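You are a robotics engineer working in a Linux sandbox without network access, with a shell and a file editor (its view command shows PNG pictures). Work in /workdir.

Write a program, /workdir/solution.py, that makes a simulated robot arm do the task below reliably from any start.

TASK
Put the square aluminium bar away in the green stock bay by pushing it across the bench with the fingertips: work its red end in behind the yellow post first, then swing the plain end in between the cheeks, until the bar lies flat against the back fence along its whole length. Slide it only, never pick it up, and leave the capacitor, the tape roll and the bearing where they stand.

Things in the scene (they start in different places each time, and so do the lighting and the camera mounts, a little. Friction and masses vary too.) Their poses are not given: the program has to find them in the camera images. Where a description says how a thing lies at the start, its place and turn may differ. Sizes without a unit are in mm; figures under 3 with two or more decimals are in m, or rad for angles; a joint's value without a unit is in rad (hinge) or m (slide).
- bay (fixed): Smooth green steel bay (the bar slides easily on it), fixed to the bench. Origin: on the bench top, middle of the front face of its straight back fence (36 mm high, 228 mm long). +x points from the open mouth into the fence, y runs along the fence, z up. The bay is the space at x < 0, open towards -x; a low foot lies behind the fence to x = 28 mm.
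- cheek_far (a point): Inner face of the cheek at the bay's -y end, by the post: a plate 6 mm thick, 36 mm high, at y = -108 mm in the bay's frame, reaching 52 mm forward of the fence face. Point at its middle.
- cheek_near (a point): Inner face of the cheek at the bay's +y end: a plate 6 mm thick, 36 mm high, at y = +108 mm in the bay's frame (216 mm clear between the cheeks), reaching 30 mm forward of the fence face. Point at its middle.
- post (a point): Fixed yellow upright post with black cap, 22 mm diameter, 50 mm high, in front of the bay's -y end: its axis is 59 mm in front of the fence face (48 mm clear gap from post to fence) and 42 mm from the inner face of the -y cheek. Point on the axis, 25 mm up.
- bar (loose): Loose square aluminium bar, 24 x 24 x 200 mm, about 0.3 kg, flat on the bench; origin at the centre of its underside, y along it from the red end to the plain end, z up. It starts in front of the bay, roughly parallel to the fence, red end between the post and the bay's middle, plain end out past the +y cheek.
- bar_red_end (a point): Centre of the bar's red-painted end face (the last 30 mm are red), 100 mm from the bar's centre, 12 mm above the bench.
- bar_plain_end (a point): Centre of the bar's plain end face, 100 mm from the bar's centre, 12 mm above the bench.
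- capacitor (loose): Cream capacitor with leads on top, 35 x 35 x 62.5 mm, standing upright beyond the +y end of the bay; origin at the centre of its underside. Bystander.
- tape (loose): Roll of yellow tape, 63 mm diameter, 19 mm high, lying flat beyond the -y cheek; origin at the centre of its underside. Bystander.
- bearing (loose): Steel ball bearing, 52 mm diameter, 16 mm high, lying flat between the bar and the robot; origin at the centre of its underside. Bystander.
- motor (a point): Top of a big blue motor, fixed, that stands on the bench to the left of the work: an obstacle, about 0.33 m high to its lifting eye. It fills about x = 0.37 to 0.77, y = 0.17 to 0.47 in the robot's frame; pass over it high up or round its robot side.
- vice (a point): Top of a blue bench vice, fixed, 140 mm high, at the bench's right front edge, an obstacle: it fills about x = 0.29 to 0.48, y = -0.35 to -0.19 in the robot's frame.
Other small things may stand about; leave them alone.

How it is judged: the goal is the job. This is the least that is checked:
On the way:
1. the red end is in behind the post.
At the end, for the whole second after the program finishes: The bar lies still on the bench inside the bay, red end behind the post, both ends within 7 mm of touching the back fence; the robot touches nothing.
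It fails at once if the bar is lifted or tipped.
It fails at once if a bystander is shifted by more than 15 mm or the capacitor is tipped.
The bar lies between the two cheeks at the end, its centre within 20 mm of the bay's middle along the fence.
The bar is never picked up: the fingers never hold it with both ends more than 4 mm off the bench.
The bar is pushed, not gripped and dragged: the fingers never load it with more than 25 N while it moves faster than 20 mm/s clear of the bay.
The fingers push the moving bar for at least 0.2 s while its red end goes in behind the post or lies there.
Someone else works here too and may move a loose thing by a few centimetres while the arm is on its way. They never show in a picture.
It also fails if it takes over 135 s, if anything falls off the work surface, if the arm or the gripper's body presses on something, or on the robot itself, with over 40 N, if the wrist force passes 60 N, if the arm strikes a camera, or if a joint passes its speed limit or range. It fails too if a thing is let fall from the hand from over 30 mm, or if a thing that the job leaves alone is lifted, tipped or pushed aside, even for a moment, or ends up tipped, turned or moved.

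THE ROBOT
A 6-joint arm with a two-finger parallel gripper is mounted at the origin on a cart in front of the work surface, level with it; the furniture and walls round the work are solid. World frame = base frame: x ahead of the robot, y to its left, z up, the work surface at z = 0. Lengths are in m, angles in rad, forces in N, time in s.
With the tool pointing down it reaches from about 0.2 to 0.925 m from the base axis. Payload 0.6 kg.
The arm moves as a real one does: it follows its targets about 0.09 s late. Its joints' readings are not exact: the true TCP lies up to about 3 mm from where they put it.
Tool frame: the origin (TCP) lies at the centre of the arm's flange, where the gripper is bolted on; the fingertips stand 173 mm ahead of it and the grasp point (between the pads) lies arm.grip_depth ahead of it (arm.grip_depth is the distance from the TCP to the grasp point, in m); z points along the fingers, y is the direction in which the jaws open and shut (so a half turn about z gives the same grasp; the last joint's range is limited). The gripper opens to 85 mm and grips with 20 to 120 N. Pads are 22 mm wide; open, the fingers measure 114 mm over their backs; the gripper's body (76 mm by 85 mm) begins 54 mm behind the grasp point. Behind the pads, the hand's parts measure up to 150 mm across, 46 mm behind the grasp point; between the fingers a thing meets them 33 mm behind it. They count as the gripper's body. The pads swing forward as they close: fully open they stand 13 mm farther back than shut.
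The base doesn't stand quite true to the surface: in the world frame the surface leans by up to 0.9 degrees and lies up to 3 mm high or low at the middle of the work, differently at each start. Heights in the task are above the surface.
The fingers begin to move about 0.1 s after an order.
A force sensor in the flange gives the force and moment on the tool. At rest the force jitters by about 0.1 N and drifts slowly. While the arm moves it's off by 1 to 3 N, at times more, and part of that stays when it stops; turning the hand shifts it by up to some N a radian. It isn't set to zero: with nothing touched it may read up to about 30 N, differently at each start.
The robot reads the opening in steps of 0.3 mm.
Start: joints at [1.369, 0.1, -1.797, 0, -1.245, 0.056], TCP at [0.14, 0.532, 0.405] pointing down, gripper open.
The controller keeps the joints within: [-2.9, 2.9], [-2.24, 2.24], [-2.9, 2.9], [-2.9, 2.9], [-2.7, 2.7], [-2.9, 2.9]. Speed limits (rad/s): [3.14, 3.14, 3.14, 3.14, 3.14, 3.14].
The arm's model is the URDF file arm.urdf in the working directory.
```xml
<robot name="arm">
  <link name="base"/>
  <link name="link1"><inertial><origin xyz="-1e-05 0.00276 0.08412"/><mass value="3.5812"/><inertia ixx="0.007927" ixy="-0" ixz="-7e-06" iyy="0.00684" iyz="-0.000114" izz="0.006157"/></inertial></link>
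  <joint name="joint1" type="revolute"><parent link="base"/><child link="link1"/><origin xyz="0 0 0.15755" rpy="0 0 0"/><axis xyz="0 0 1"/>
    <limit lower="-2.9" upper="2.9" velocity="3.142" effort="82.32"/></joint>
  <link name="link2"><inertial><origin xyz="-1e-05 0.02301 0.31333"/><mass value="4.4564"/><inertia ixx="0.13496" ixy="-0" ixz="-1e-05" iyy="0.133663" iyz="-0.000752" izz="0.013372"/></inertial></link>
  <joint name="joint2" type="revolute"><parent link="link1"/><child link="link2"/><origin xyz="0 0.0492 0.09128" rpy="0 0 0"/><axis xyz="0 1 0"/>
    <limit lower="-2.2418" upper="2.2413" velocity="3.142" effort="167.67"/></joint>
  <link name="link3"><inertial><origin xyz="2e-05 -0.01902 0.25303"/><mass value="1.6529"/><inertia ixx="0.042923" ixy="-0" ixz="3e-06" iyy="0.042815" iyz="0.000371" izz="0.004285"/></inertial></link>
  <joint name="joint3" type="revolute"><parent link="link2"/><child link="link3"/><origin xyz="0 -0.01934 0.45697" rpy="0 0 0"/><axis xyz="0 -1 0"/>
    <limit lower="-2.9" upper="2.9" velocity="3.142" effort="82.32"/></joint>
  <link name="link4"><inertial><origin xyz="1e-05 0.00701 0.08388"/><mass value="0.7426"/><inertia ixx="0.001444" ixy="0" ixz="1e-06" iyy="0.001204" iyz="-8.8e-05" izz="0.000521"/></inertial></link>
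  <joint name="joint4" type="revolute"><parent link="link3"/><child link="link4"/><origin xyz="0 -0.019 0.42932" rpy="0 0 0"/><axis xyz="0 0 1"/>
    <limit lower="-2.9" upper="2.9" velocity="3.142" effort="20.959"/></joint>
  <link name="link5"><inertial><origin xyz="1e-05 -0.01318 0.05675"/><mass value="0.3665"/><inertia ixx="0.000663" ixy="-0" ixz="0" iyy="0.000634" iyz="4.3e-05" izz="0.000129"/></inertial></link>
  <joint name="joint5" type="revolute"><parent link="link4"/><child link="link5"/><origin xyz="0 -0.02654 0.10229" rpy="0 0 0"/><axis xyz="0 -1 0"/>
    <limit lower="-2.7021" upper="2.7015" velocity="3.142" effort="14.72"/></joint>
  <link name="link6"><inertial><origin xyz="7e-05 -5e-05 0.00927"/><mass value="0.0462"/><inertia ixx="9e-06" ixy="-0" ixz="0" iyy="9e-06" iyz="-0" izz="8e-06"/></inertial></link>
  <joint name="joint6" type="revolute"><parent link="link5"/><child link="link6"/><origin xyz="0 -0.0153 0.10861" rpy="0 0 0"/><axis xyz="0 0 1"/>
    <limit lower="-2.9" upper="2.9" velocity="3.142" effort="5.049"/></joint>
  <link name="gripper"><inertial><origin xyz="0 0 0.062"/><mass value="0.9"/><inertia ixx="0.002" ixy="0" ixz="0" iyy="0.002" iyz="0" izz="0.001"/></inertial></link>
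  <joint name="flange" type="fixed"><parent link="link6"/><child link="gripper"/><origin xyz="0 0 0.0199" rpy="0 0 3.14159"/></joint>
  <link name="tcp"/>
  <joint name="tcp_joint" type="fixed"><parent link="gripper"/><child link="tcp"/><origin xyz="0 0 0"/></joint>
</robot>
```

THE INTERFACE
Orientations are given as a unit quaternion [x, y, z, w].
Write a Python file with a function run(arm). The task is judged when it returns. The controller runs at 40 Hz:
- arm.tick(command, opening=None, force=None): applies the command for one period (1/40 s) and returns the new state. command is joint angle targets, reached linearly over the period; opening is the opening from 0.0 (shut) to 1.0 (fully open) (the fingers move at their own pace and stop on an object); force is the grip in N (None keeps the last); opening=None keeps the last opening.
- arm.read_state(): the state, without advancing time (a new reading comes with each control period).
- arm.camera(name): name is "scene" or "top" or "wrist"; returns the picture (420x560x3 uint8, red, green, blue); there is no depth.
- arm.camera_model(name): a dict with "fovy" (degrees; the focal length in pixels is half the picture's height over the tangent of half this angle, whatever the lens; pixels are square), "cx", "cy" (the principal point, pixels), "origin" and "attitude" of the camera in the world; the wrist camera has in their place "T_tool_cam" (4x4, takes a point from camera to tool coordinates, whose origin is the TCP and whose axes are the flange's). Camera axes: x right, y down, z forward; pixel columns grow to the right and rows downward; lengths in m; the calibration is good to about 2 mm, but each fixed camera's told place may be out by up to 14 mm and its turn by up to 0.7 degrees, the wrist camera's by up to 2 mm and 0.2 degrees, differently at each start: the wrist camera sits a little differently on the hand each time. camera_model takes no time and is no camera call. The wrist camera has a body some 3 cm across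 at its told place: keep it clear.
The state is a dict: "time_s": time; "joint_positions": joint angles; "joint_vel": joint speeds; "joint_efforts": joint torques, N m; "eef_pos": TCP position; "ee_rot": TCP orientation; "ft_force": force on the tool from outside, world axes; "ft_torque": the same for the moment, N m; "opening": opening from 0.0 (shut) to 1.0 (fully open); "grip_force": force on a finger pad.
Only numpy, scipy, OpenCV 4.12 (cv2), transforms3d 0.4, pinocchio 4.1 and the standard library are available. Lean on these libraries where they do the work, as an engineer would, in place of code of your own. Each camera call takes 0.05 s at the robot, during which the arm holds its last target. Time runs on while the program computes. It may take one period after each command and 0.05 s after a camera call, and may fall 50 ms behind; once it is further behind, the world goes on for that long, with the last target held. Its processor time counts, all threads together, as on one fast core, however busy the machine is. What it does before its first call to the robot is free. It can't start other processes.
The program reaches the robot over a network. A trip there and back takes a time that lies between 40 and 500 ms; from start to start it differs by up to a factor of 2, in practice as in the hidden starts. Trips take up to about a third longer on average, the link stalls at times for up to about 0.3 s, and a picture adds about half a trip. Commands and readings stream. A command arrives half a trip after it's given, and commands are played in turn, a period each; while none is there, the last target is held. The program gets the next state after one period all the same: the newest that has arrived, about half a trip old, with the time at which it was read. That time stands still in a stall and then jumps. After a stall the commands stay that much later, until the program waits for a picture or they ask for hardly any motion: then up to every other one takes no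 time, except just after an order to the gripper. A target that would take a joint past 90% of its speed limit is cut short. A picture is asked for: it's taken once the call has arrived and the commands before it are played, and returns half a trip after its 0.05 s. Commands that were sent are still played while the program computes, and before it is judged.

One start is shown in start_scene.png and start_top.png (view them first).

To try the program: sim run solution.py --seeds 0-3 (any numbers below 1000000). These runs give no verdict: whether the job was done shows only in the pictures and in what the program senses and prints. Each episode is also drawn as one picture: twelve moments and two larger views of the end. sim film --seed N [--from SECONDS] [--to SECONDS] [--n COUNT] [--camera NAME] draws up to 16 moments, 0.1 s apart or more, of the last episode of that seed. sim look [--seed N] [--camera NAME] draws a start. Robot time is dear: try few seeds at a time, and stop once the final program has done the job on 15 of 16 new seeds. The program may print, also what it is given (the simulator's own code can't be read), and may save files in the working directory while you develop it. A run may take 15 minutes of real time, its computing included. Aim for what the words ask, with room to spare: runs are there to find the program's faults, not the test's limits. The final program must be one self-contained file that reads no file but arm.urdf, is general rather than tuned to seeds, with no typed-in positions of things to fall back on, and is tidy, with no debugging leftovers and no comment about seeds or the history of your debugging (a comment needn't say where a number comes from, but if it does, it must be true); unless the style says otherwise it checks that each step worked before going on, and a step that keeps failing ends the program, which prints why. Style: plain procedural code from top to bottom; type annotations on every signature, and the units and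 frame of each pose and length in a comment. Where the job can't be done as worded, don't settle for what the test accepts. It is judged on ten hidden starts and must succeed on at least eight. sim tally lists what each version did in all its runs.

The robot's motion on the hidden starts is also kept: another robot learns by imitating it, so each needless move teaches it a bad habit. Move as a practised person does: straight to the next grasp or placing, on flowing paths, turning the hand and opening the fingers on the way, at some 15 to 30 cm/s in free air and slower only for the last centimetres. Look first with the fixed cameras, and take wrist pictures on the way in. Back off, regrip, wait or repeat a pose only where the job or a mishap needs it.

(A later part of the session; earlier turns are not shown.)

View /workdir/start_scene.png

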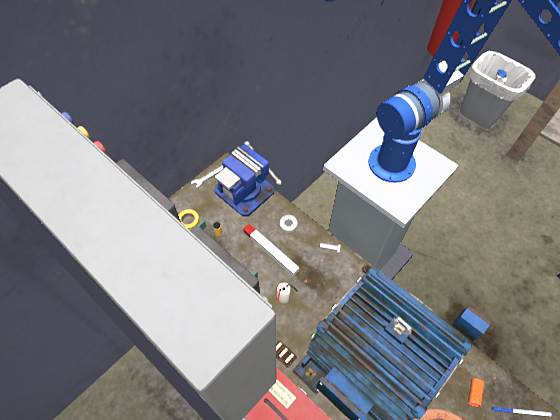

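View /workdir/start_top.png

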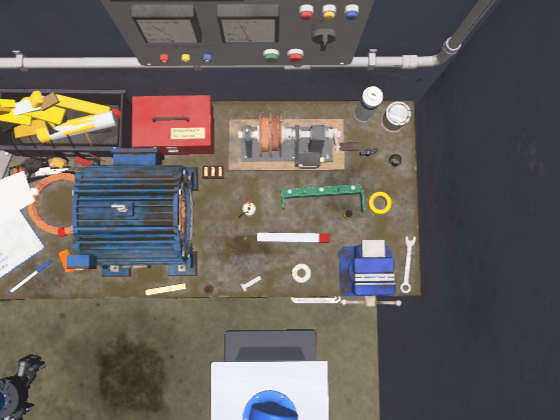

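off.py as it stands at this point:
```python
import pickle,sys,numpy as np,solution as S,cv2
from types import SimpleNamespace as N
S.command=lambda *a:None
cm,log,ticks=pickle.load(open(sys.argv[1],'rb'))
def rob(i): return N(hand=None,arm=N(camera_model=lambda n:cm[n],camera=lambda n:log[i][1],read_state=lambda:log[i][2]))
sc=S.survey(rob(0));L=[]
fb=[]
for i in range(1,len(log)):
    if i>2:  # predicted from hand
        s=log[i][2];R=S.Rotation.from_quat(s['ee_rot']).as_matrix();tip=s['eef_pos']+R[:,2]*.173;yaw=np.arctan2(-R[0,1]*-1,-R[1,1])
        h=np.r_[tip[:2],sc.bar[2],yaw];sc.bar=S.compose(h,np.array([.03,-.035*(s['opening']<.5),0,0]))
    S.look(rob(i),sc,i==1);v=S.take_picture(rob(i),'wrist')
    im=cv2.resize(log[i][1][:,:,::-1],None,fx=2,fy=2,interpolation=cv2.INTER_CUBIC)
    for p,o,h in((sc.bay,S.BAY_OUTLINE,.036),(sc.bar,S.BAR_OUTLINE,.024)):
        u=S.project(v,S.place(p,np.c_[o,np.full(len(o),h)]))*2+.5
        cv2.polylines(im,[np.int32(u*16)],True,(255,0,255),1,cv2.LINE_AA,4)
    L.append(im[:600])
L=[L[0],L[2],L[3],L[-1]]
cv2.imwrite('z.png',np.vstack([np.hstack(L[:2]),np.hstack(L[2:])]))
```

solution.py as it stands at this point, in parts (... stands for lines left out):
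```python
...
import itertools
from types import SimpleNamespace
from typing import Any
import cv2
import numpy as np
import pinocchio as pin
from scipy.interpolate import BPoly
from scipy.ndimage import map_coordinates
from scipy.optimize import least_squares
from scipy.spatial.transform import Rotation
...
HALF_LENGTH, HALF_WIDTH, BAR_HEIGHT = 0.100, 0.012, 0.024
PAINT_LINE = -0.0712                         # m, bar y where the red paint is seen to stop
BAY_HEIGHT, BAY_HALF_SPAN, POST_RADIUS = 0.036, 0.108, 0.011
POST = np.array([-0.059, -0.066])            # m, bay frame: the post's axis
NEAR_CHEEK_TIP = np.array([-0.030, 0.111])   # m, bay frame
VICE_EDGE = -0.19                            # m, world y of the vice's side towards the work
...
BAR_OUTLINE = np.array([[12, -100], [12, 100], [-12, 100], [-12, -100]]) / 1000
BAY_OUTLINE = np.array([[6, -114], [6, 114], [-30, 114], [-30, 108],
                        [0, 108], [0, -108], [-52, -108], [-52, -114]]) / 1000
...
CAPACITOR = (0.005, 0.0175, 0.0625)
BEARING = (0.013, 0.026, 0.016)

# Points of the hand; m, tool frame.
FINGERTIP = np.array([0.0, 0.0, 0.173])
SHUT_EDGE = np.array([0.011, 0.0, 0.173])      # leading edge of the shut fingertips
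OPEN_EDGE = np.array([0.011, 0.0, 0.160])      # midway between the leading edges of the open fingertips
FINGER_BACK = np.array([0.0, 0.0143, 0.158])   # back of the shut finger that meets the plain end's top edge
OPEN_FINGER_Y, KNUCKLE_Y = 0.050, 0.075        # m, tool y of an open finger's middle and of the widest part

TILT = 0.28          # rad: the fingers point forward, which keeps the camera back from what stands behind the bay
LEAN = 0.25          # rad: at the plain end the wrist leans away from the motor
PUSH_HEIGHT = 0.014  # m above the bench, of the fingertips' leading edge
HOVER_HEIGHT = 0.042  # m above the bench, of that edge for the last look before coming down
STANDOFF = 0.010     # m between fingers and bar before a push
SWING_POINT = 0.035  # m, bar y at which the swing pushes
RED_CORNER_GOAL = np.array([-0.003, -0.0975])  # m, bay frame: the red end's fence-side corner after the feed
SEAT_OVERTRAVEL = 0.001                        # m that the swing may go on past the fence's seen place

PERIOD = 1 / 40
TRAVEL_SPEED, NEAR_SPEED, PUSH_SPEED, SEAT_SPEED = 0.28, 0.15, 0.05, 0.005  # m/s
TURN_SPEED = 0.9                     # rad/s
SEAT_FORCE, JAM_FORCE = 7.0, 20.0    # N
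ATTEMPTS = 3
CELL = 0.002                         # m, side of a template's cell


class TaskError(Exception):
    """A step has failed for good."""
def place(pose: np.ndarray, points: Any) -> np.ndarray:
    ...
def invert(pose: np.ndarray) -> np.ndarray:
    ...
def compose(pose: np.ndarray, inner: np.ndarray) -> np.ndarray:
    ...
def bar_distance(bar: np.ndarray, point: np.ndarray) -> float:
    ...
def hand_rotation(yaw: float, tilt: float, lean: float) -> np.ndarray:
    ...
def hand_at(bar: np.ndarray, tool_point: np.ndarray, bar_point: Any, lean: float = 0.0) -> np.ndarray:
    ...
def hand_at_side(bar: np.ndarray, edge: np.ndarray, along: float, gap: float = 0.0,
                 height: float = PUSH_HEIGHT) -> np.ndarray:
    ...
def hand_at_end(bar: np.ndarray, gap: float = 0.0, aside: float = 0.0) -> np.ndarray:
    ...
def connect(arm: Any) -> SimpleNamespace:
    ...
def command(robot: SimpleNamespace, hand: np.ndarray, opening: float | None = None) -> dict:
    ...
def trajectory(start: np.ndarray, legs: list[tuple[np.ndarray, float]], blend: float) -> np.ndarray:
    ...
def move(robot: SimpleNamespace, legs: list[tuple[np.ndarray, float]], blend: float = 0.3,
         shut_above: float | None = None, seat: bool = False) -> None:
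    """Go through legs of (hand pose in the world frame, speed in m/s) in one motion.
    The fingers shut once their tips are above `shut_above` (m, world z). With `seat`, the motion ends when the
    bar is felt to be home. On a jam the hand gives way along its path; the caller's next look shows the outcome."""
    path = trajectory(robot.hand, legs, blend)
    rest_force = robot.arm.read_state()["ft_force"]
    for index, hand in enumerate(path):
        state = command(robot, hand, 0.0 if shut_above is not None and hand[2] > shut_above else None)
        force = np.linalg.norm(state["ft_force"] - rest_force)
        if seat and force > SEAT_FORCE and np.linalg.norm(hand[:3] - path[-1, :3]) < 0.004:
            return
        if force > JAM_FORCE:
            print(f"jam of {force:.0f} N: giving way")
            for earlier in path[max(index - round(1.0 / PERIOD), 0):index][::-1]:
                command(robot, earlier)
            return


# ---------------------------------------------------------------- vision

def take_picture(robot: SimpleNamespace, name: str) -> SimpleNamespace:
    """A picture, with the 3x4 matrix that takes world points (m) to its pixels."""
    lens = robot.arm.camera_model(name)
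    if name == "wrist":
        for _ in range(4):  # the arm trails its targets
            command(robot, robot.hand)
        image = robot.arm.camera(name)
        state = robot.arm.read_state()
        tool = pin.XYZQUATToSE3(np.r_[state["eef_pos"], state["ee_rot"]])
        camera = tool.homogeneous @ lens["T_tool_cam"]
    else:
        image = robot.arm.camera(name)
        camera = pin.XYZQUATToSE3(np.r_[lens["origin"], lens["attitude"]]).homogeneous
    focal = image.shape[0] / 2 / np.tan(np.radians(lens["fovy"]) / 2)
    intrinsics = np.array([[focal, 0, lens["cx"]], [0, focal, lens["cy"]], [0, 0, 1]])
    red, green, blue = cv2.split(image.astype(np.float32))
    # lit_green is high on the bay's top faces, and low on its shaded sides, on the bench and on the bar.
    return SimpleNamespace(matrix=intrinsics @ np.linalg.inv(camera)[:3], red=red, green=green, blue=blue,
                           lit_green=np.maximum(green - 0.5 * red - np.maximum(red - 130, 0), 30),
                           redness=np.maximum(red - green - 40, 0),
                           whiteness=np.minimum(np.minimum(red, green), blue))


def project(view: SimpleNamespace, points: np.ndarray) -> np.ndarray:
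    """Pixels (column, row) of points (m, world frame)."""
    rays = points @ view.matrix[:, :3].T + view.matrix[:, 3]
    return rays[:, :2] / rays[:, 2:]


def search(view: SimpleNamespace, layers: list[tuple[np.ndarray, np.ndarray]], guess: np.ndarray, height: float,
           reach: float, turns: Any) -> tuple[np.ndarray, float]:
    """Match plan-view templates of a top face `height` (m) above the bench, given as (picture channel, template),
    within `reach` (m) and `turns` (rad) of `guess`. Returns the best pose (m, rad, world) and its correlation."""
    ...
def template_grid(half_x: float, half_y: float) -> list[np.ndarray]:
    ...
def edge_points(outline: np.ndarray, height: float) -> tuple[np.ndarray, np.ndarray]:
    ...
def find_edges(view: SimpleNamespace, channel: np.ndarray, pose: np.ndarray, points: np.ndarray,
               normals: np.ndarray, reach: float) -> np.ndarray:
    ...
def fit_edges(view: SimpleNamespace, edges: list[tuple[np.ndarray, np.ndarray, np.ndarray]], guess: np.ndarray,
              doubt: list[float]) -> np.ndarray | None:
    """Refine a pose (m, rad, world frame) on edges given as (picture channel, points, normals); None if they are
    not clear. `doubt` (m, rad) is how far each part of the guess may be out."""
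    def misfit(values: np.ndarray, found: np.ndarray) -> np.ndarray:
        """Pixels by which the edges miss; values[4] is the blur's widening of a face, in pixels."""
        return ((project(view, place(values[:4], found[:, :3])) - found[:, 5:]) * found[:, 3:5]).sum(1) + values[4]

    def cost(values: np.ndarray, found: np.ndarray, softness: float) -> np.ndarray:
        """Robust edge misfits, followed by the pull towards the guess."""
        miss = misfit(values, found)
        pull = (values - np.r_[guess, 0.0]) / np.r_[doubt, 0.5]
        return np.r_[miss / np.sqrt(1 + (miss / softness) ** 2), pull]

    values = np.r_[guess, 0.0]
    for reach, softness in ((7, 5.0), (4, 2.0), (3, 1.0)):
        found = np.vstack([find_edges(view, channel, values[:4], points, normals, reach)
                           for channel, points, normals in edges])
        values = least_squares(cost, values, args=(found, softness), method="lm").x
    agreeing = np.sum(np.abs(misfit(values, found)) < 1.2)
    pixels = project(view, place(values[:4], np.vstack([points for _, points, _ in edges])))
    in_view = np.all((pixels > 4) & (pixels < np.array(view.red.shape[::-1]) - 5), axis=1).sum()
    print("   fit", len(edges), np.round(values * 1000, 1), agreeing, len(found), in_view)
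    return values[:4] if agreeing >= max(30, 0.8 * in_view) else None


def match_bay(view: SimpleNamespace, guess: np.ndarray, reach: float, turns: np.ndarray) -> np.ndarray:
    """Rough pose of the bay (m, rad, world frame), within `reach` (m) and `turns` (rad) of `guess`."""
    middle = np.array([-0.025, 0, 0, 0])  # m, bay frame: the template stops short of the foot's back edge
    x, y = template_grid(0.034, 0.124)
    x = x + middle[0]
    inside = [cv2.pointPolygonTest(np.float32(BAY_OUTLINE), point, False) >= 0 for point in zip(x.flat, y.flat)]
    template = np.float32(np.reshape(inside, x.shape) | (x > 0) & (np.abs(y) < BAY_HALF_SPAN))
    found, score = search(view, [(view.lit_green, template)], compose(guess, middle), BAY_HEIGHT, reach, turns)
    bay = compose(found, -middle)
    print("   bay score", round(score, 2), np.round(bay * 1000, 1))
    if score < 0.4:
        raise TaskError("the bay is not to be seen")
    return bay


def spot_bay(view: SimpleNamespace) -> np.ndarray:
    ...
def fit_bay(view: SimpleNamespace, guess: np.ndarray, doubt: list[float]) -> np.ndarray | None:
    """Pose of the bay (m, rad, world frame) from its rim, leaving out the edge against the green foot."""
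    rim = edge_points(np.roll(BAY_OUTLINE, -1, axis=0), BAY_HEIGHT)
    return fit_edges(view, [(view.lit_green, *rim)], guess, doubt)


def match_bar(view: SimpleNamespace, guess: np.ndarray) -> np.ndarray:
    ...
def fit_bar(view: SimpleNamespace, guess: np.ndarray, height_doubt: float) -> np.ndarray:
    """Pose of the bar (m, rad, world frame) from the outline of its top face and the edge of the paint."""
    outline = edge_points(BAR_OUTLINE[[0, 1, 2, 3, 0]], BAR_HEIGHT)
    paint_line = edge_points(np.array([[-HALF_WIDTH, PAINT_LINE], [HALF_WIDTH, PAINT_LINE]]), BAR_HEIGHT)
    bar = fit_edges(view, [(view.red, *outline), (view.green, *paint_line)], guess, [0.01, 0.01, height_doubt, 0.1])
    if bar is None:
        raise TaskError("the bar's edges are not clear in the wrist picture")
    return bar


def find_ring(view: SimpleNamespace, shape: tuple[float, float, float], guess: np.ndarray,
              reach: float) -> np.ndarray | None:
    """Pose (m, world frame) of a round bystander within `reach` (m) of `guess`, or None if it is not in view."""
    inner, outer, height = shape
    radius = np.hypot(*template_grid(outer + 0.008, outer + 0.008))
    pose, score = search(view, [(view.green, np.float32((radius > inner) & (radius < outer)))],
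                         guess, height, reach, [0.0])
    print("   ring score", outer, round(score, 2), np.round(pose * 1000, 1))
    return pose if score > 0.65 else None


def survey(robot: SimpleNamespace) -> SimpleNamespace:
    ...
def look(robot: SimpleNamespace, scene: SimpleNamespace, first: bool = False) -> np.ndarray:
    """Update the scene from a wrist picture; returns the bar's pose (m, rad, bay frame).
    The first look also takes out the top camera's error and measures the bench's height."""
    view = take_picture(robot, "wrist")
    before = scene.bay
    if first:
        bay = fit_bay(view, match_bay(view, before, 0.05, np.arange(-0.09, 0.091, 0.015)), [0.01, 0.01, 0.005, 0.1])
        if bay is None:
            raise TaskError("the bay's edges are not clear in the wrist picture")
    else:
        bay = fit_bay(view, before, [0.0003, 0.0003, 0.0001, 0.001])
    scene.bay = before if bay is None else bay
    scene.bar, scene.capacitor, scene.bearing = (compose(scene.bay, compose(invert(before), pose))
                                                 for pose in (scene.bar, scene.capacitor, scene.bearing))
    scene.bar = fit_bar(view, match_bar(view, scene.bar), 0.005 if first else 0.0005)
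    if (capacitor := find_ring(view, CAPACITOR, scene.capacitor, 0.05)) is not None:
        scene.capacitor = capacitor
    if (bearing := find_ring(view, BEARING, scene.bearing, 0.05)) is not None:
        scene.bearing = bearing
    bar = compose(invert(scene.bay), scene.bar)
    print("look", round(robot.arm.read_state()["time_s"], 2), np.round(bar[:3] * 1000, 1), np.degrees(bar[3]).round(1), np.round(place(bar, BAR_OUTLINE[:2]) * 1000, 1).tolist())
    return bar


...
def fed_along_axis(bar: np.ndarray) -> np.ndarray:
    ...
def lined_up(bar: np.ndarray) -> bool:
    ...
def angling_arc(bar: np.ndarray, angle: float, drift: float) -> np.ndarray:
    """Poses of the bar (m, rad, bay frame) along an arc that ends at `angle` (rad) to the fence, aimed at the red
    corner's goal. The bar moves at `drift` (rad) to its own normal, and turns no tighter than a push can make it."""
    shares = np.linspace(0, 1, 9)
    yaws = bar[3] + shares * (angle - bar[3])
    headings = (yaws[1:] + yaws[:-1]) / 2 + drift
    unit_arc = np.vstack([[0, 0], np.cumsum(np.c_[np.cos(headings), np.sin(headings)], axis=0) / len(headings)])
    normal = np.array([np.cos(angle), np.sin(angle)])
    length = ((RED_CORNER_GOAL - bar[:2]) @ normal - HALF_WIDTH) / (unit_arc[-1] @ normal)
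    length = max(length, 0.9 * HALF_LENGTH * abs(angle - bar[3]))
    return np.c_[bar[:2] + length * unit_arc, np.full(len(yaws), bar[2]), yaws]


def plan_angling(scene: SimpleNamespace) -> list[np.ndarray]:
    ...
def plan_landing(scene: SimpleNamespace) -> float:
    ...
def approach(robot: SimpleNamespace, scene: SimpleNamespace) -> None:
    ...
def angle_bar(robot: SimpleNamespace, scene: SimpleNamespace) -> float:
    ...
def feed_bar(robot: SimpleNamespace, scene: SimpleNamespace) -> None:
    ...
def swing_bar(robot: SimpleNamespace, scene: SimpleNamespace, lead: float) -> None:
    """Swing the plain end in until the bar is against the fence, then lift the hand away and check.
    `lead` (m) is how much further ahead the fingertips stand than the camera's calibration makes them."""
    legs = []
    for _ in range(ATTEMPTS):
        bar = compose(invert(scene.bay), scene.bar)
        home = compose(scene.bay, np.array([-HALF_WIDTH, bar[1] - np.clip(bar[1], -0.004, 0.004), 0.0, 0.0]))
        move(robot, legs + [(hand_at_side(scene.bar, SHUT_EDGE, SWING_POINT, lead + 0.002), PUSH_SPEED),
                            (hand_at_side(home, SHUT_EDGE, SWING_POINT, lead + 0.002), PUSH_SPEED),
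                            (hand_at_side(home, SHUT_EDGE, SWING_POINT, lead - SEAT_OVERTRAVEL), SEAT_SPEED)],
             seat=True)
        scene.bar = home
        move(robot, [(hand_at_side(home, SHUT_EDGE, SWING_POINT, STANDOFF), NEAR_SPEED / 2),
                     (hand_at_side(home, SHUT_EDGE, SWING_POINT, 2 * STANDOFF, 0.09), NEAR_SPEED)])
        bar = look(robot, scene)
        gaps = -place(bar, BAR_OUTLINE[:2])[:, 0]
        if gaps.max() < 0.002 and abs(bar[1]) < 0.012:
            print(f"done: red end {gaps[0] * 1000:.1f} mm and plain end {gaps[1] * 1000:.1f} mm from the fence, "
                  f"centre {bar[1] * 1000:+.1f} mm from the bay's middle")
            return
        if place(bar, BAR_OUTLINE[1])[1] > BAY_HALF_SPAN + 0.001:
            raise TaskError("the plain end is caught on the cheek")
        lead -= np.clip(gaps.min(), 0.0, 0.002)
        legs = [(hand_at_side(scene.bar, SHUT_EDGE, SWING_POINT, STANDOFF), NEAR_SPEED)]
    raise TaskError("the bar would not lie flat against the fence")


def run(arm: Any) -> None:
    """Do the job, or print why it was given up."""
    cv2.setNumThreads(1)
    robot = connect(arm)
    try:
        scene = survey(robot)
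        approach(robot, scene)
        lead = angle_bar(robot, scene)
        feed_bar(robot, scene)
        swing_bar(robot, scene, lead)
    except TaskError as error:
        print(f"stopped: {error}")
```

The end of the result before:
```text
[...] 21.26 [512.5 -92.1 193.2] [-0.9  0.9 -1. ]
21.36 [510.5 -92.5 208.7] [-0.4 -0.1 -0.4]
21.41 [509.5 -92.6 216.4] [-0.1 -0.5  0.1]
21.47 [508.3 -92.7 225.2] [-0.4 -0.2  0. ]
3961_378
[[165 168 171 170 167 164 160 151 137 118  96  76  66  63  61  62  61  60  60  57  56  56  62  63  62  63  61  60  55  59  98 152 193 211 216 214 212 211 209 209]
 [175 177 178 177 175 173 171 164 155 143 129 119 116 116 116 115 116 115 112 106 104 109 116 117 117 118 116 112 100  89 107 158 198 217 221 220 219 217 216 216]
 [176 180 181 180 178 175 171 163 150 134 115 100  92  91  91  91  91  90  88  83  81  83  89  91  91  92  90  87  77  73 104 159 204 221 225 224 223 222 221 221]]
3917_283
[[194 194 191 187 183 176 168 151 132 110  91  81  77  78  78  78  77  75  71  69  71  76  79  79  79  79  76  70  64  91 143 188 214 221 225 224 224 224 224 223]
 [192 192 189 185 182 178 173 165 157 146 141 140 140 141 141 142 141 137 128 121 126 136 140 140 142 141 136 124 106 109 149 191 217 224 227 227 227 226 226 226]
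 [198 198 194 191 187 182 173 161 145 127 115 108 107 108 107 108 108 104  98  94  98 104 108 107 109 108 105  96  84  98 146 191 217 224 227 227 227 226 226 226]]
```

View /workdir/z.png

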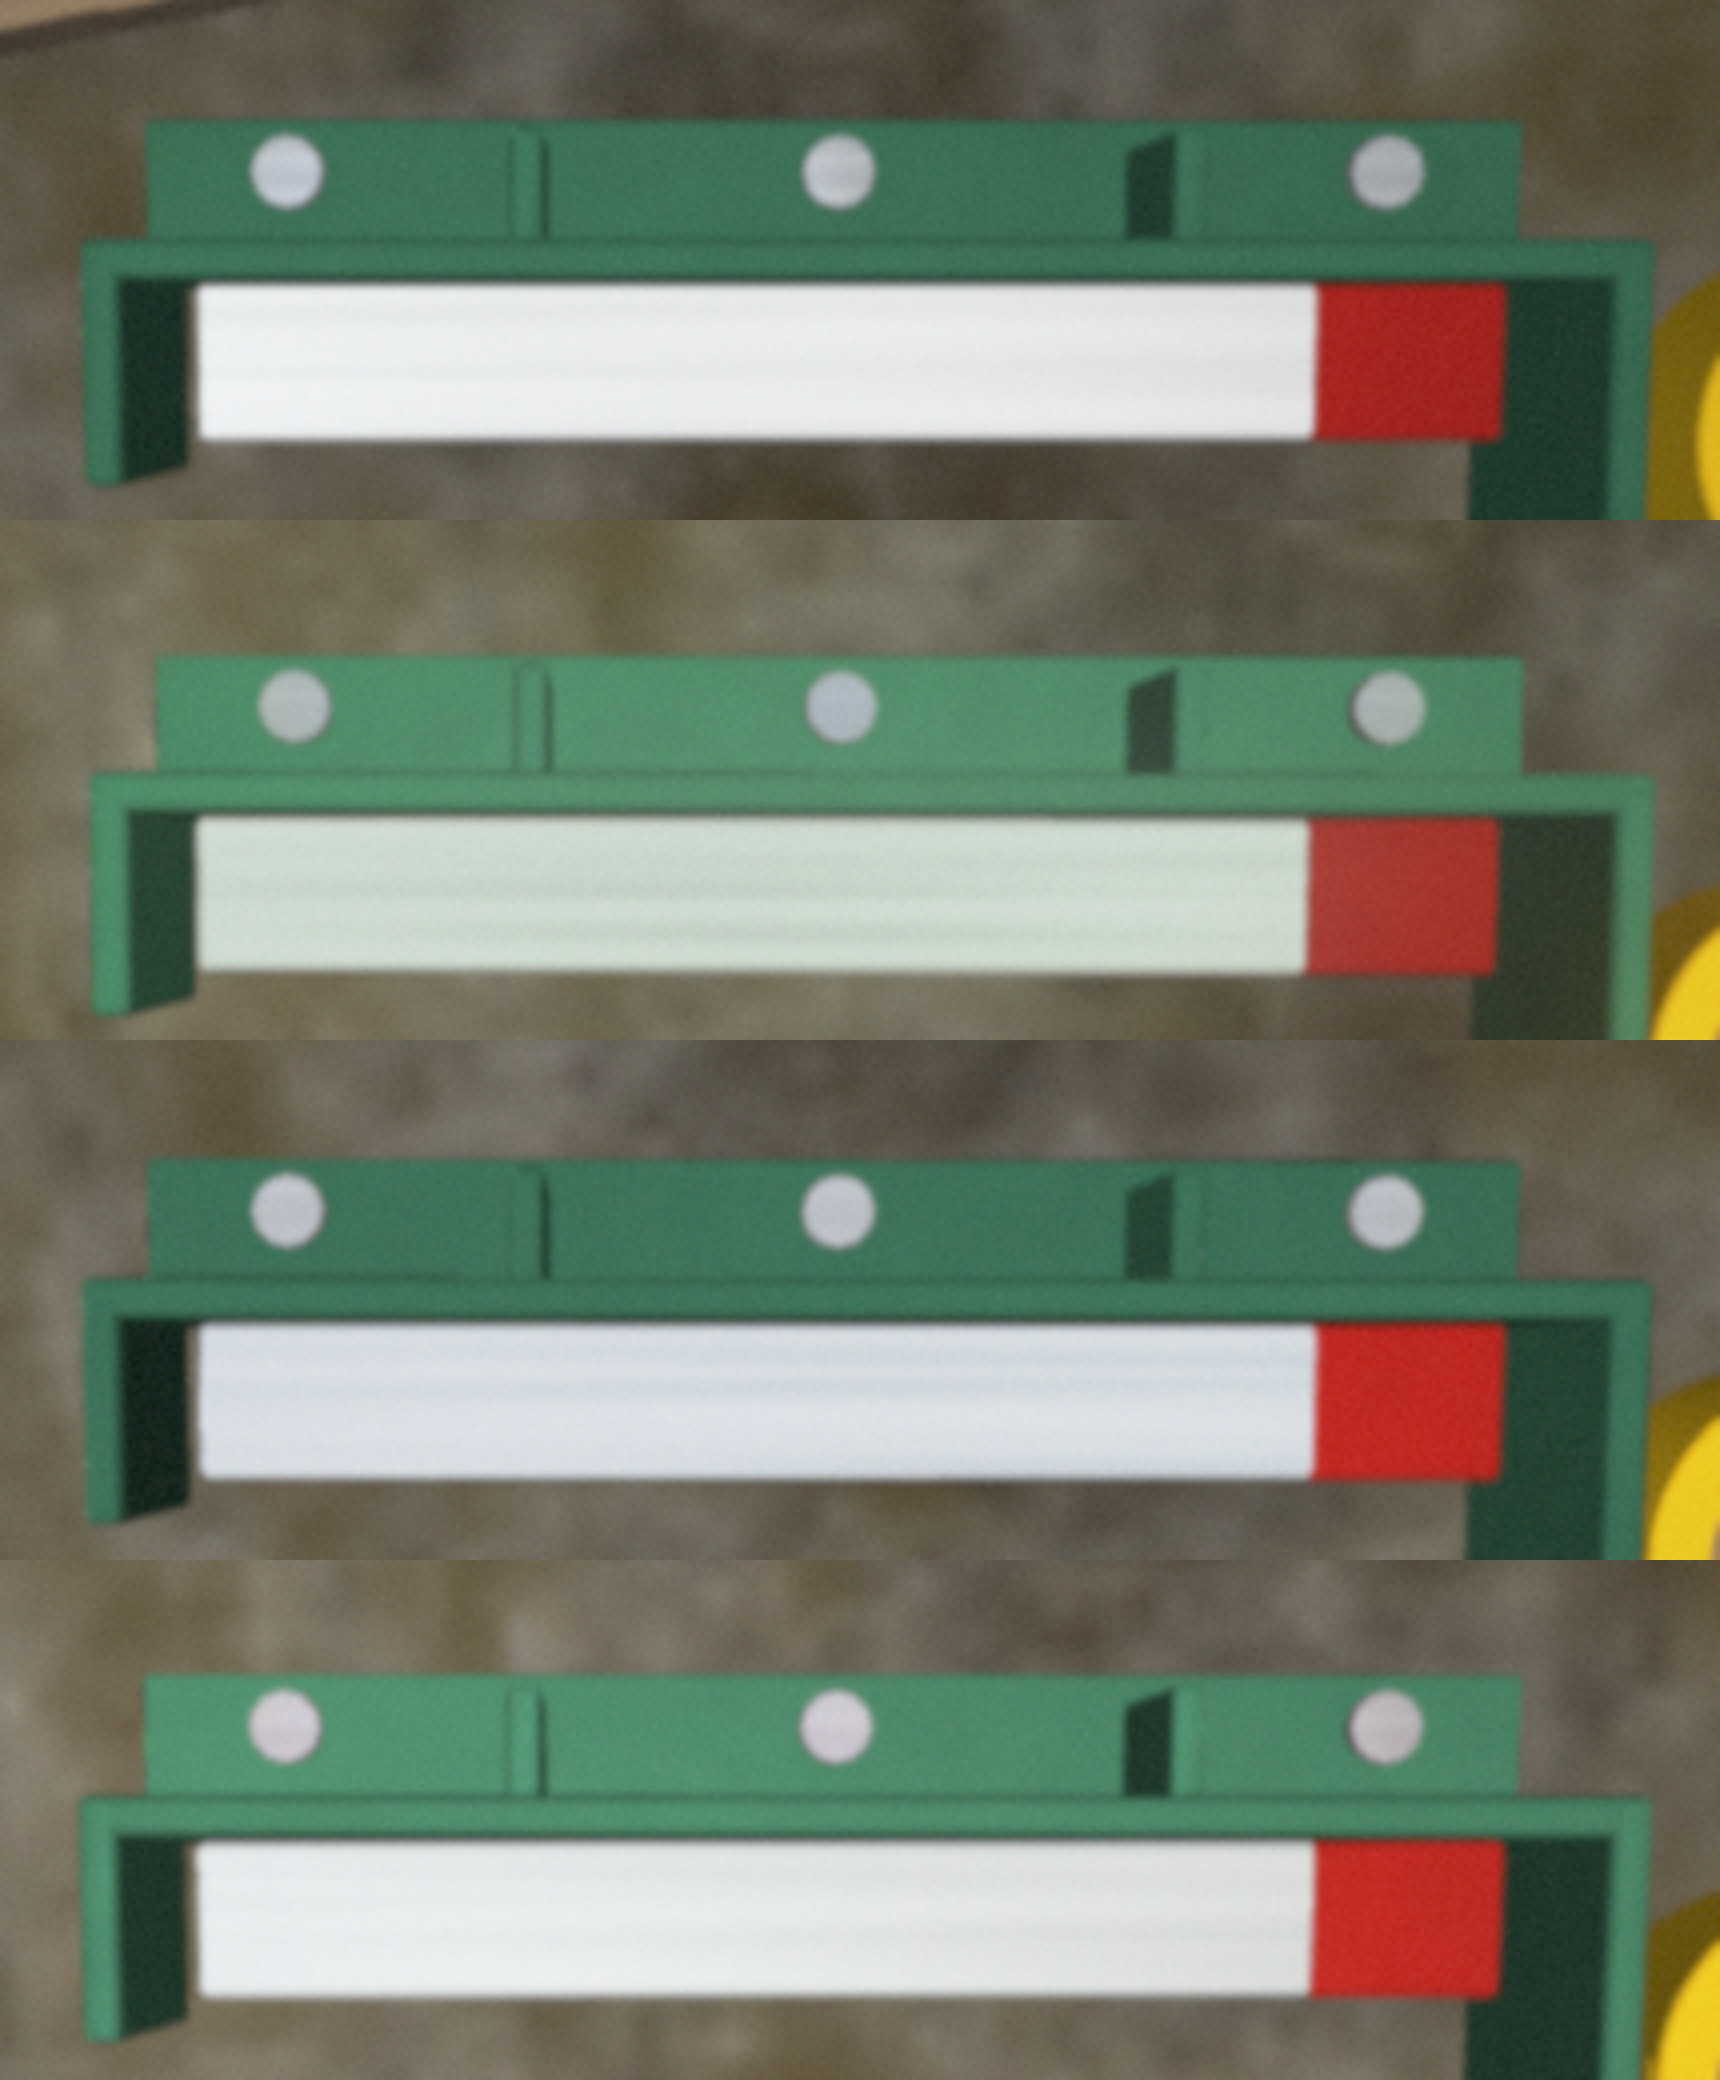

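```bash
cd /workdir; python - <<'E'
s=open('/workdir/solution.py').read()
def rep(a,b):
    global s
    assert a in s,a
    s=s.replace(a,b)
a=s.index("def take_picture");b=s.index("def project")
s=s[:a]+'''def take_picture(robot: SimpleNamespace, name: str) -> SimpleNamespace:
    """A picture's colour channels, the 3x4 matrix that takes world points (m) to its pixels,
    and the number of rows from its top in which the hand hides nothing."""
    lens = robot.arm.camera_model(name)
    if name == "wrist":
        for _ in range(4):  # the arm trails its targets
            command(robot, robot.hand)
    image = robot.arm.camera(name)
    focal = image.shape[0] / 2 / np.tan(np.radians(lens["fovy"]) / 2)
    intrinsics = np.array([[focal, 0, lens["cx"]], [0, focal, lens["cy"]], [0, 0, 1]])
    if name == "wrist":
        state = robot.arm.read_state()
        camera = pin.XYZQUATToSE3(np.r_[state["eef_pos"], state["ee_rot"]]).homogeneous @ lens["T_tool_cam"]
        tip = intrinsics @ np.linalg.solve(lens["T_tool_cam"], np.r_[SHUT_EDGE, 1.0])[:3]
        clear_rows = tip[1] / tip[2]
    else:
        camera = pin.XYZQUATToSE3(np.r_[lens["origin"], lens["attitude"]]).homogeneous
        clear_rows = image.shape[0]
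    red, green, blue = cv2.split(image.astype(np.float32))
    lit_green = np.minimum(green, 2.5 * (green - red))  # high on the bay's top faces, less so on its shaded sides
    return SimpleNamespace(matrix=intrinsics @ np.linalg.inv(camera)[:3], clear_rows=clear_rows,
                           red=red, green=green, blue=blue,
                           lit_green=np.maximum(lit_green, 0.35 * np.percentile(lit_green, 99.8)).astype(np.float32),
                           redness=np.maximum(red - green - 30, 0),
                           whiteness=np.minimum(np.minimum(red, green), blue))


'''+s[b:]
rep("(pixels < np.array(view.red.shape[::-1]) - 5)","(pixels < [view.red.shape[1] - 5, view.clear_rows])")
rep("max(30, 0.8 * in_view)","max(30, 0.78 * in_view)")
rep("[(view.red, *outline), (view.green, *paint_line)], guess, [0.01","[(view.red + 0.7 * view.redness, *outline), (view.green, *paint_line)],\n                    guess, [0.01")
rep("[0.0003, 0.0003, 0.0001, 0.001]","[0.001, 0.001, 0.0001, 0.001]")
rep("np.r_[doubt, 0.5]","np.r_[doubt, 0.2]")
rep('''0.0143, 0.158''','''0.0131, 0.158''')
rep("SEAT_OVERTRAVEL = 0.001                        # m that the swing may go on past the fence's seen place","SEAT_OVERTRAVEL = 0.002                        # m past the fence's seen place, which the arm's give takes up")
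rep("SEAT_FORCE, JAM_FORCE = 7.0, 20.0    # N","JAM_FORCE = 25.0                     # N")
rep("0.05, 0.005  # m/s","0.05, 0.008  # m/s")
rep(", seat: bool = False","")
rep(''' With `seat`, the motion ends when the
    bar is felt to be home. On a jam the hand gives way along its path; the caller's next look shows the outcome."""''',''' On a jam the hand gives way and stops."""''')
rep('''        if seat and force > SEAT_FORCE and np.linalg.norm(hand[:3] - path[-1, :3]) < 0.004:
            return
''','')
rep('''            print(f"jam of {force:.0f} N: giving way")
''','')
rep('''                command(robot, earlier)
            return
''','''                command(robot, earlier)
            raise TaskError(f"the hand met a force of {force:.0f} N")
''')
rep('''SEAT_SPEED)],
             seat=True)''','SEAT_SPEED)])')
rep("abs(angle - bar[3]))\n","abs(angle - bar[3]), 0.004)\n")
rep('''    print("   ring score", outer, round(score, 2), np.round(pose * 1000, 1))''','''    if score > .5: print("   ring score", outer, round(score, 2), np.round((pose - guess)[:2] * 1000, 1))''')
rep("    cv2.setNumThreads(1)\n","    np.set_printoptions(suppress=True)\n    cv2.setNumThreads(1)\n")
open('/workdir/solution.py','w').write(s)
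E
sed -i 's/^S.command/np.set_printoptions(suppress=True);S.command/' off.py
for f in d/r_*; do echo $f; python off.py $f | grep -E "fit 1|look|bay sc|Err"; done
cat > synth.py <<'E'
import pickle,glob,numpy as np,solution as S,cv2,copy,collections,builtins
from types import SimpleNamespace as N
S.command=lambda *a:None;S.print=lambda *a:None
rng=np.random.default_rng(0);C=collections.Counter();np.set_printoptions(suppress=True,precision=1)
for f in sorted(glob.glob('d/r_*'))[:8]:
    cm,log,ticks=pickle.load(open(f,'rb'))
    def rob(i,im=None): return N(hand=None,arm=N(camera_model=lambda n:cm[n],camera=lambda n:log[i][1] if im is None else im,read_state=lambda:log[i][2]))
    sc=S.survey(rob(0));S.look(rob(1),sc,True);S.look(rob(2),sc);v=S.take_picture(rob(2),'wrist');im=log[2][1]
    hand=np.zeros(im.shape[:2],np.uint8);hand[270:]=im[270:].max(2)<50
    hand=cv2.morphologyEx(hand,cv2.MORPH_CLOSE,np.ones((21,21)));hand=cv2.dilate(hand,np.ones((7,7)))>0
    O=np.c_[S.BAR_OUTLINE,np.full(4,.024)];u0=S.project(v,S.place(sc.bar,O))
    m=cv2.dilate(cv2.fillConvexPoly(np.zeros(im.shape[:2],np.uint8),np.int32(u0),255),np.ones((11,11)))
    bg=cv2.inpaint(im,m,3,cv2.INPAINT_TELEA)
    for k in range(30):
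        a=rng.uniform(0,6.28);d=rng.uniform(.02,.045);p=sc.bar+[d*np.cos(a),d*np.sin(a),0,rng.uniform(-.2,.2)]
        s2=copy.deepcopy(sc);tb=S.invert(sc.bay);rel=S.compose(tb,p)
        if min(S.bar_distance(rel,S.POST)-.011,S.bar_distance(rel,S.NEAR_CHEEK_TIP),S.bar_distance(p,sc.capacitor[:2])-.0175,S.bar_distance(p,sc.bearing[:2])-.026)<.008: continue
        H=cv2.getPerspectiveTransform(np.float32(u0),np.float32(S.project(v,S.place(p,O))))
        w=(cv2.warpPerspective(m,H,(560,420))>128)&~hand;i2=bg.copy();i2[w]=cv2.warpPerspective(im,H,(560,420))[w]
        try:
            S.look(rob(2,i2),s2);e=(s2.bar-p)*1e3
            if abs(e[:2]).max()>1.5 or abs(e[3])>10:print('err',e,(p-sc.bar)*1e3)
            al=S.plan_landing(s2);arc=S.plan_angling(s2);end=S.compose(tb,arc[-1]);ov=S.place(S.fed_along_axis(end),S.BAR_OUTLINE[0])[0];C['ok']+=1
            if ov>.005:C['overrun>5']+=1
            if ov>.015:C['overrun>15']+=1
        except S.TaskError as e: C[str(e)]+=1;print(e,rel[:2]*1e3,np.degrees(rel[3]).round(),(p-sc.bar)*1e3)
print(C)
E
python synth.py
```

```text
d/r_3917_283.pkl
   bay score 0.93 [ 579.6 -152.     0.   -40. ]
   bay score 0.89 [ 585.8 -141.7    0.   -25. ]
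   fit 1 [ 585.3 -141.3    0.1  -32.6 -450.9] 135 135 135
look 4.99 [-114.5   82.9   -0.8] -4.1 [[-109.6, -17.7], [-95.4, 181.8]]
   fit 1 [ 584.3 -141.     0.1  -32.5  -45.5] 10 12 10
look 7.13 [-115.5   83.5   -1.1] -4.1 [[-110.7, -17.1], [-96.4, 182.4]]
   fit 1 [ 584.  -141.4    0.1  -32.8 -127.6] 41 56 56
look 10.32 [-57.1  87.6  -0.6] 12.9 [[-23.0, -7.2], [-67.7, 187.8]]
   fit 1 [ 583.1 -142.4    0.   -33.  -130.1] 52 68 68
look 16.82 [-36.8  -2.4  -1.3] 12.6 [[-3.3, -97.3], [-46.9, 97.8]]
   fit 1 [ 583.5 -140.2    0.   -32.8 -291.5] 98 135 135
look 20.6 [-13.7   0.   -1. ] 0.0 [[-1.6, -100.0], [-1.8, 100.0]]
d/r_3961_378.pkl
   bay score 0.93 [ 608.6 -169.9    0.  -200. ]
   bay score 0.89 [ 601.7 -174.3    0.  -185. ]
   fit 1 [ 601.3 -176.5   -1.6 -181.1 -398.1] 128 128 135
look 5.14 [-100.8   87.6    1.2] -6.6 [[-100.4, -13.1], [-77.4, 185.6]]
   fit 1 [ 601.4 -175.8   -1.6 -181.1 -146.8] 19 28 26
look 7.21 [-101.8   88.6    1.9] -6.7 [[-101.5, -12.1], [-78.2, 186.5]]
   fit 1 [ 600.  -176.4   -1.6 -181.2 -103.2] 41 56 56
look 10.07 [-58.8  90.2   1.1] 12.8 [[-25.0, -4.6], [-69.2, 190.4]]
   fit 1 [ 599.1 -177.3   -1.6 -181.8  -22.7] 53 58 68
look 16.43 [-37.3  -2.2  -0.5] 12.9 [[-3.3, -96.9], [-48.0, 98.0]]
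   fit 1 [ 599.5 -175.2   -1.6 -181.1 -361.4] 97 132 135
look 20.3 [-13.9   0.3  -0.3] -0.0 [[-2.0, -99.7], [-1.9, 100.3]]
d/r_4174_154.pkl
   bay score 0.92 [ 621.  -196.1    0.  -200. ]
   bay score 0.89 [ 620.2 -200.     0.  -200. ]
   fit 1 [ 619.4 -198.7    2.5 -201.8 -434.6] 133 133 135
look 4.73 [-95.3  90.5   1.4] 9.6 [[-66.8, -6.1], [-100.2, 191.1]]
   fit 1 [ 619.2 -198.9    2.5 -201.8 -272.2] 42 42 41
look 6.6 [-95.7  90.8   1.5] 9.6 [[-67.2, -5.8], [-100.6, 191.4]]
   fit 1 [ 618.5 -199.2    2.5 -201.7 -341.7] 52 54 54
look 9.0 [-59.9  98.5   1.1] 13.1 [[-25.5, 3.8], [-71.0, 198.6]]
   fit 1 [ 617.6 -199.9    2.5 -202.   -73.5] 53 63 68
look 15.33 [-35.5  -2.3  -0.3] 13.4 [[-0.7, -96.8], [-46.9, 97.7]]
   fit 1 [ 618.1 -198.1    2.4 -201.5 -307. ] 87 120 135
look 18.93 [-12.5   0.5  -0.5] 0.0 [[-0.5, -99.5], [-0.6, 100.5]]
d/r_4237_84.pkl
   bay score 0.92 [ 615.5 -109.2    0.  -200. ]
   bay score 0.92 [ 634.2 -118.4    0.  -185. ]
   fit 1 [ 634.1 -118.5    1.4 -178.1 -266.6] 135 135 135
look 5.11 [-100.3   82.4   -0. ] -4.0 [[-95.3, -18.1], [-81.4, 181.4]]
   fit 1 [ 634.7 -117.3    1.4 -178.2 -195.9] 26 26 24
look 7.28 [-100.8   83.     1.5] -4.0 [[-95.8, -17.6], [-81.9, 181.9]]
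   fit 1 [ 633.5 -117.7    1.4 -178.3 -314.9] 56 56 56
look 10.04 [-63.4  84.6   0.5] 13.0 [[-29.2, -10.1], [-74.3, 184.8]]
   fit 1 [ 632.5 -118.8    1.4 -178.7 -307.2] 67 68 67
look 16.35 [-42.5  -2.1   0.1] 12.9 [[-8.5, -96.9], [-53.1, 98.0]]
   fit 1 [ 632.8 -118.4    1.2 -179.1 -253.6] 116 135 135
look 20.06 [-17.9   1.3   0.3] 0.2 [[-5.6, -98.7], [-6.2, 101.3]]
d/r_4256_91.pkl
   bay score 0.92 [ 595.1 -100.5    0.    80. ]
   bay score 0.88 [ 608.7 -119.5    0.    80. ]
   fit 1 [ 609.4 -120.     0.6   80.2 -557.6] 135 135 135
look 4.47 [-108.4   83.1    0.4] 1.7 [[-93.4, -16.4], [-99.4, 183.5]]
   fit 1 [ 608.3 -120.     0.6   80.3  -63.5] 11 16 14
look 6.16 [-109.9   83.2    0.2] 1.7 [[-94.8, -16.4], [-100.9, 183.5]]
   fit 1 [ 607.9 -120.4    0.6   80.1  -72.4] 39 56 56
look 8.83 [-58.3  90.   -0.3] 13.0 [[-24.1, -4.8], [-69.0, 190.2]]
   fit 1 [ 607.6 -121.5    0.6   79.8 -339.5] 64 68 68
look 15.19 [-34.5   0.2  -0.5] 13.1 [[-0.1, -94.5], [-45.5, 100.3]]
   fit 1 [ 608.2 -120.6    0.5   79.5  185.4] 89 135 135
look 18.74 [-11.9   2.7  -0.9] -0.2 [[-0.3, -97.3], [0.5, 102.7]]
   fit 1 [ 608.4 -120.9    0.5   79.7 -471.5] 107 135 135
look 22.06 [-12.2   2.   -0.3] -0.1 [[-0.4, -98.1], [0.1, 101.9]]
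there is no room to angle the bar towards the gap behind the post [-70.   67.2] -15.0 [  27.5  -21.     0.  -183.9]
Counter({'ok': 141, 'overrun>5': 9, 'there is no room to angle the bar towards the gap behind the post': 1})
```

```bash
cd /workdir; python - <<'E'
s=open('/workdir/solution.py').read()
def rep(a,b):
    global s
    assert a in s,a
    s=s.replace(a,b)
rep('''    lit_green = np.minimum(green, 2.5 * (green - red))  # high on the bay's top faces, less so on its shaded sides
''','')
rep('''                           lit_green=np.maximum(lit_green, 0.35 * np.percentile(lit_green, 99.8)).astype(np.float32),
''','')
rep('''    found, score = search(view, [(view.lit_green, template)]''','''    lit_green = np.minimum(view.green, 2.5 * (view.green - view.red))  # highest on the bay's top faces
    lit_green = np.maximum(lit_green, 0.35 * float(np.percentile(lit_green, 99.8)))
    found, score = search(view, [(lit_green, template)]''')
rep('''    return fit_edges(view, [(view.lit_green, *rim)]''','''    rim_green = np.maximum(view.green - 0.7 * view.red, 15)  # the bay's shaded sides come out like the bench
    return fit_edges(view, [(rim_green, *rim)]''')
rep("np.r_[doubt, 0.2]","np.r_[doubt, 0.4]")
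open('/workdir/solution.py','w').write(s)
E
for f in d/r_*; do echo $f; python off.py $f | grep -E "fit 1|look|Err"; done
```

```text
d/r_3917_283.pkl
   fit 1 [ 585.2 -141.3    0.5  -32.9 -371.9] 135 135 135
look 4.99 [-114.4   82.8   -1.1] -4.1 [[-109.5, -17.8], [-95.3, 181.7]]
   fit 1 [ 584.  -140.9    0.5  -32.8 -291. ] 12 12 10
look 7.13 [-115.4   83.4   -1.3] -4.1 [[-110.6, -17.2], [-96.3, 182.3]]
   fit 1 [ 583.7 -141.1    0.5  -33.  -714.7] 56 56 56
look 10.32 [-55.5  87.5  -0.9] 12.9 [[-21.4, -7.3], [-66.1, 187.6]]
   fit 1 [ 582.7 -142.3    0.5  -33.1 -718. ] 68 68 68
look 16.82 [-34.3  -1.3  -1.5] 12.6 [[-0.8, -96.2], [-44.5, 98.9]]
   fit 1 [ 583.6 -140.1    0.5  -33.4 -362.3] 102 135 135
look 20.6 [-11.2   1.1  -1.3] 0.1 [[0.9, -98.9], [0.6, 101.1]]
d/r_3961_378.pkl
   fit 1 [ 601.3 -176.4   -1.2 -181.5 -339.3] 135 135 135
look 5.14 [-100.8   87.5    1. ] -6.6 [[-100.3, -13.2], [-77.5, 185.4]]
   fit 1 [ 601.1 -175.5   -1.2 -181.4 -608.8] 28 28 26
look 7.21 [-101.7   88.5    1.7] -6.6 [[-101.4, -12.2], [-78.3, 186.5]]
   fit 1 [ 599.8 -176.1   -1.2 -181.5 -763.7] 56 56 56
look 10.07 [-57.3  90.1   0.8] 12.8 [[-23.4, -4.8], [-67.7, 190.3]]
   fit 1 [ 598.8 -177.    -1.2 -182.1 -806.1] 68 68 68
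look 16.43 [-34.9  -1.2  -0.7] 13.0 [[-0.8, -96.0], [-45.7, 98.9]]
   fit 1 [ 599.6 -175.1   -1.3 -182.2 -442.4] 102 135 135
look 20.3 [-11.5   1.3  -0.5] 0.0 [[0.5, -98.7], [0.4, 101.3]]
d/r_4174_154.pkl
   fit 1 [ 619.4 -198.7    2.9 -202.  -383.6] 135 135 135
look 4.73 [-95.3  90.4   1.2] 9.6 [[-66.7, -6.2], [-100.2, 191.0]]
   fit 1 [ 619.  -198.8    2.9 -202.  -489.7] 42 42 41
look 6.6 [-95.5  90.7   1.3] 9.6 [[-67.0, -5.9], [-100.4, 191.3]]
   fit 1 [ 618.3 -199.1    2.9 -201.8 -552.7] 54 54 54
look 9.0 [-59.7  98.4   0.8] 13.1 [[-25.3, 3.8], [-70.8, 198.5]]
   fit 1 [ 617.4 -199.7    2.9 -202.4 -677.1] 67 68 68
look 15.33 [-34.5  -1.6  -0.5] 13.4 [[0.4, -96.1], [-46.0, 98.4]]
   fit 1 [ 618.3 -198.1    2.8 -202.2 -425. ] 102 135 135
look 18.93 [-11.5   1.2  -0.7] 0.1 [[0.6, -98.8], [0.3, 101.2]]
d/r_4237_84.pkl
   fit 1 [ 634.1 -118.4    2.  -178.7  -78.2] 135 135 135
look 5.11 [-100.3   82.4   -0.7] -3.9 [[-95.2, -18.2], [-81.5, 181.3]]
   fit 1 [ 634.5 -117.3    2.  -178.7 -241.9] 26 26 24
look 7.28 [-100.8   82.9    1. ] -3.9 [[-95.7, -17.7], [-81.9, 181.8]]
   fit 1 [ 633.3 -117.7    1.9 -178.9 -416.6] 56 56 56
look 10.04 [-63.2  84.6  -0. ] 13.1 [[-28.9, -10.1], [-74.1, 184.8]]
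   fit 1 [ 632.3 -119.     1.9 -179.  -373.6] 64 68 67
look 16.35 [-42.3  -1.9  -0.4] 12.9 [[-8.3, -96.7], [-52.9, 98.2]]
   fit 1 [ 632.8 -118.1    1.9 -179.5 -119.7] 102 135 135
look 20.06 [-17.5   1.9  -0.3] 0.2 [[-5.2, -98.1], [-5.8, 101.9]]
d/r_4256_91.pkl
   fit 1 [ 609.4 -119.9    1.1   79.7 -427.5] 135 135 135
look 4.47 [-108.4   83.     0.1] 1.8 [[-93.3, -16.6], [-99.5, 183.3]]
   fit 1 [ 608.  -119.9    1.    79.8 -462.8] 16 16 14
look 6.16 [-109.9   83.1   -0.1] 1.8 [[-94.8, -16.5], [-101.0, 183.4]]
   fit 1 [ 607.6 -120.1    1.    79.6 -847.7] 56 56 56
look 8.83 [-56.5  90.1  -0.5] 13.0 [[-22.3, -4.7], [-67.3, 190.2]]
   fit 1 [ 607.5 -121.6    1.    79.3 -637. ] 64 68 68
look 15.19 [-34.3   0.3  -0.8] 13.1 [[0.1, -94.3], [-45.4, 100.4]]
   fit 1 [ 607.7 -119.3    1.    78.7 -631.1] 102 135 135
look 18.74 [-11.7   2.9  -1.2] -0.2 [[-0.1, -97.2], [0.6, 102.8]]
   fit 1 [ 608.2 -120.3    0.9   78.7 -580.2] 109 135 135
look 22.06 [-12.1   1.3  -0.5] -0.1 [[-0.2, -98.7], [0.1, 101.3]]
```

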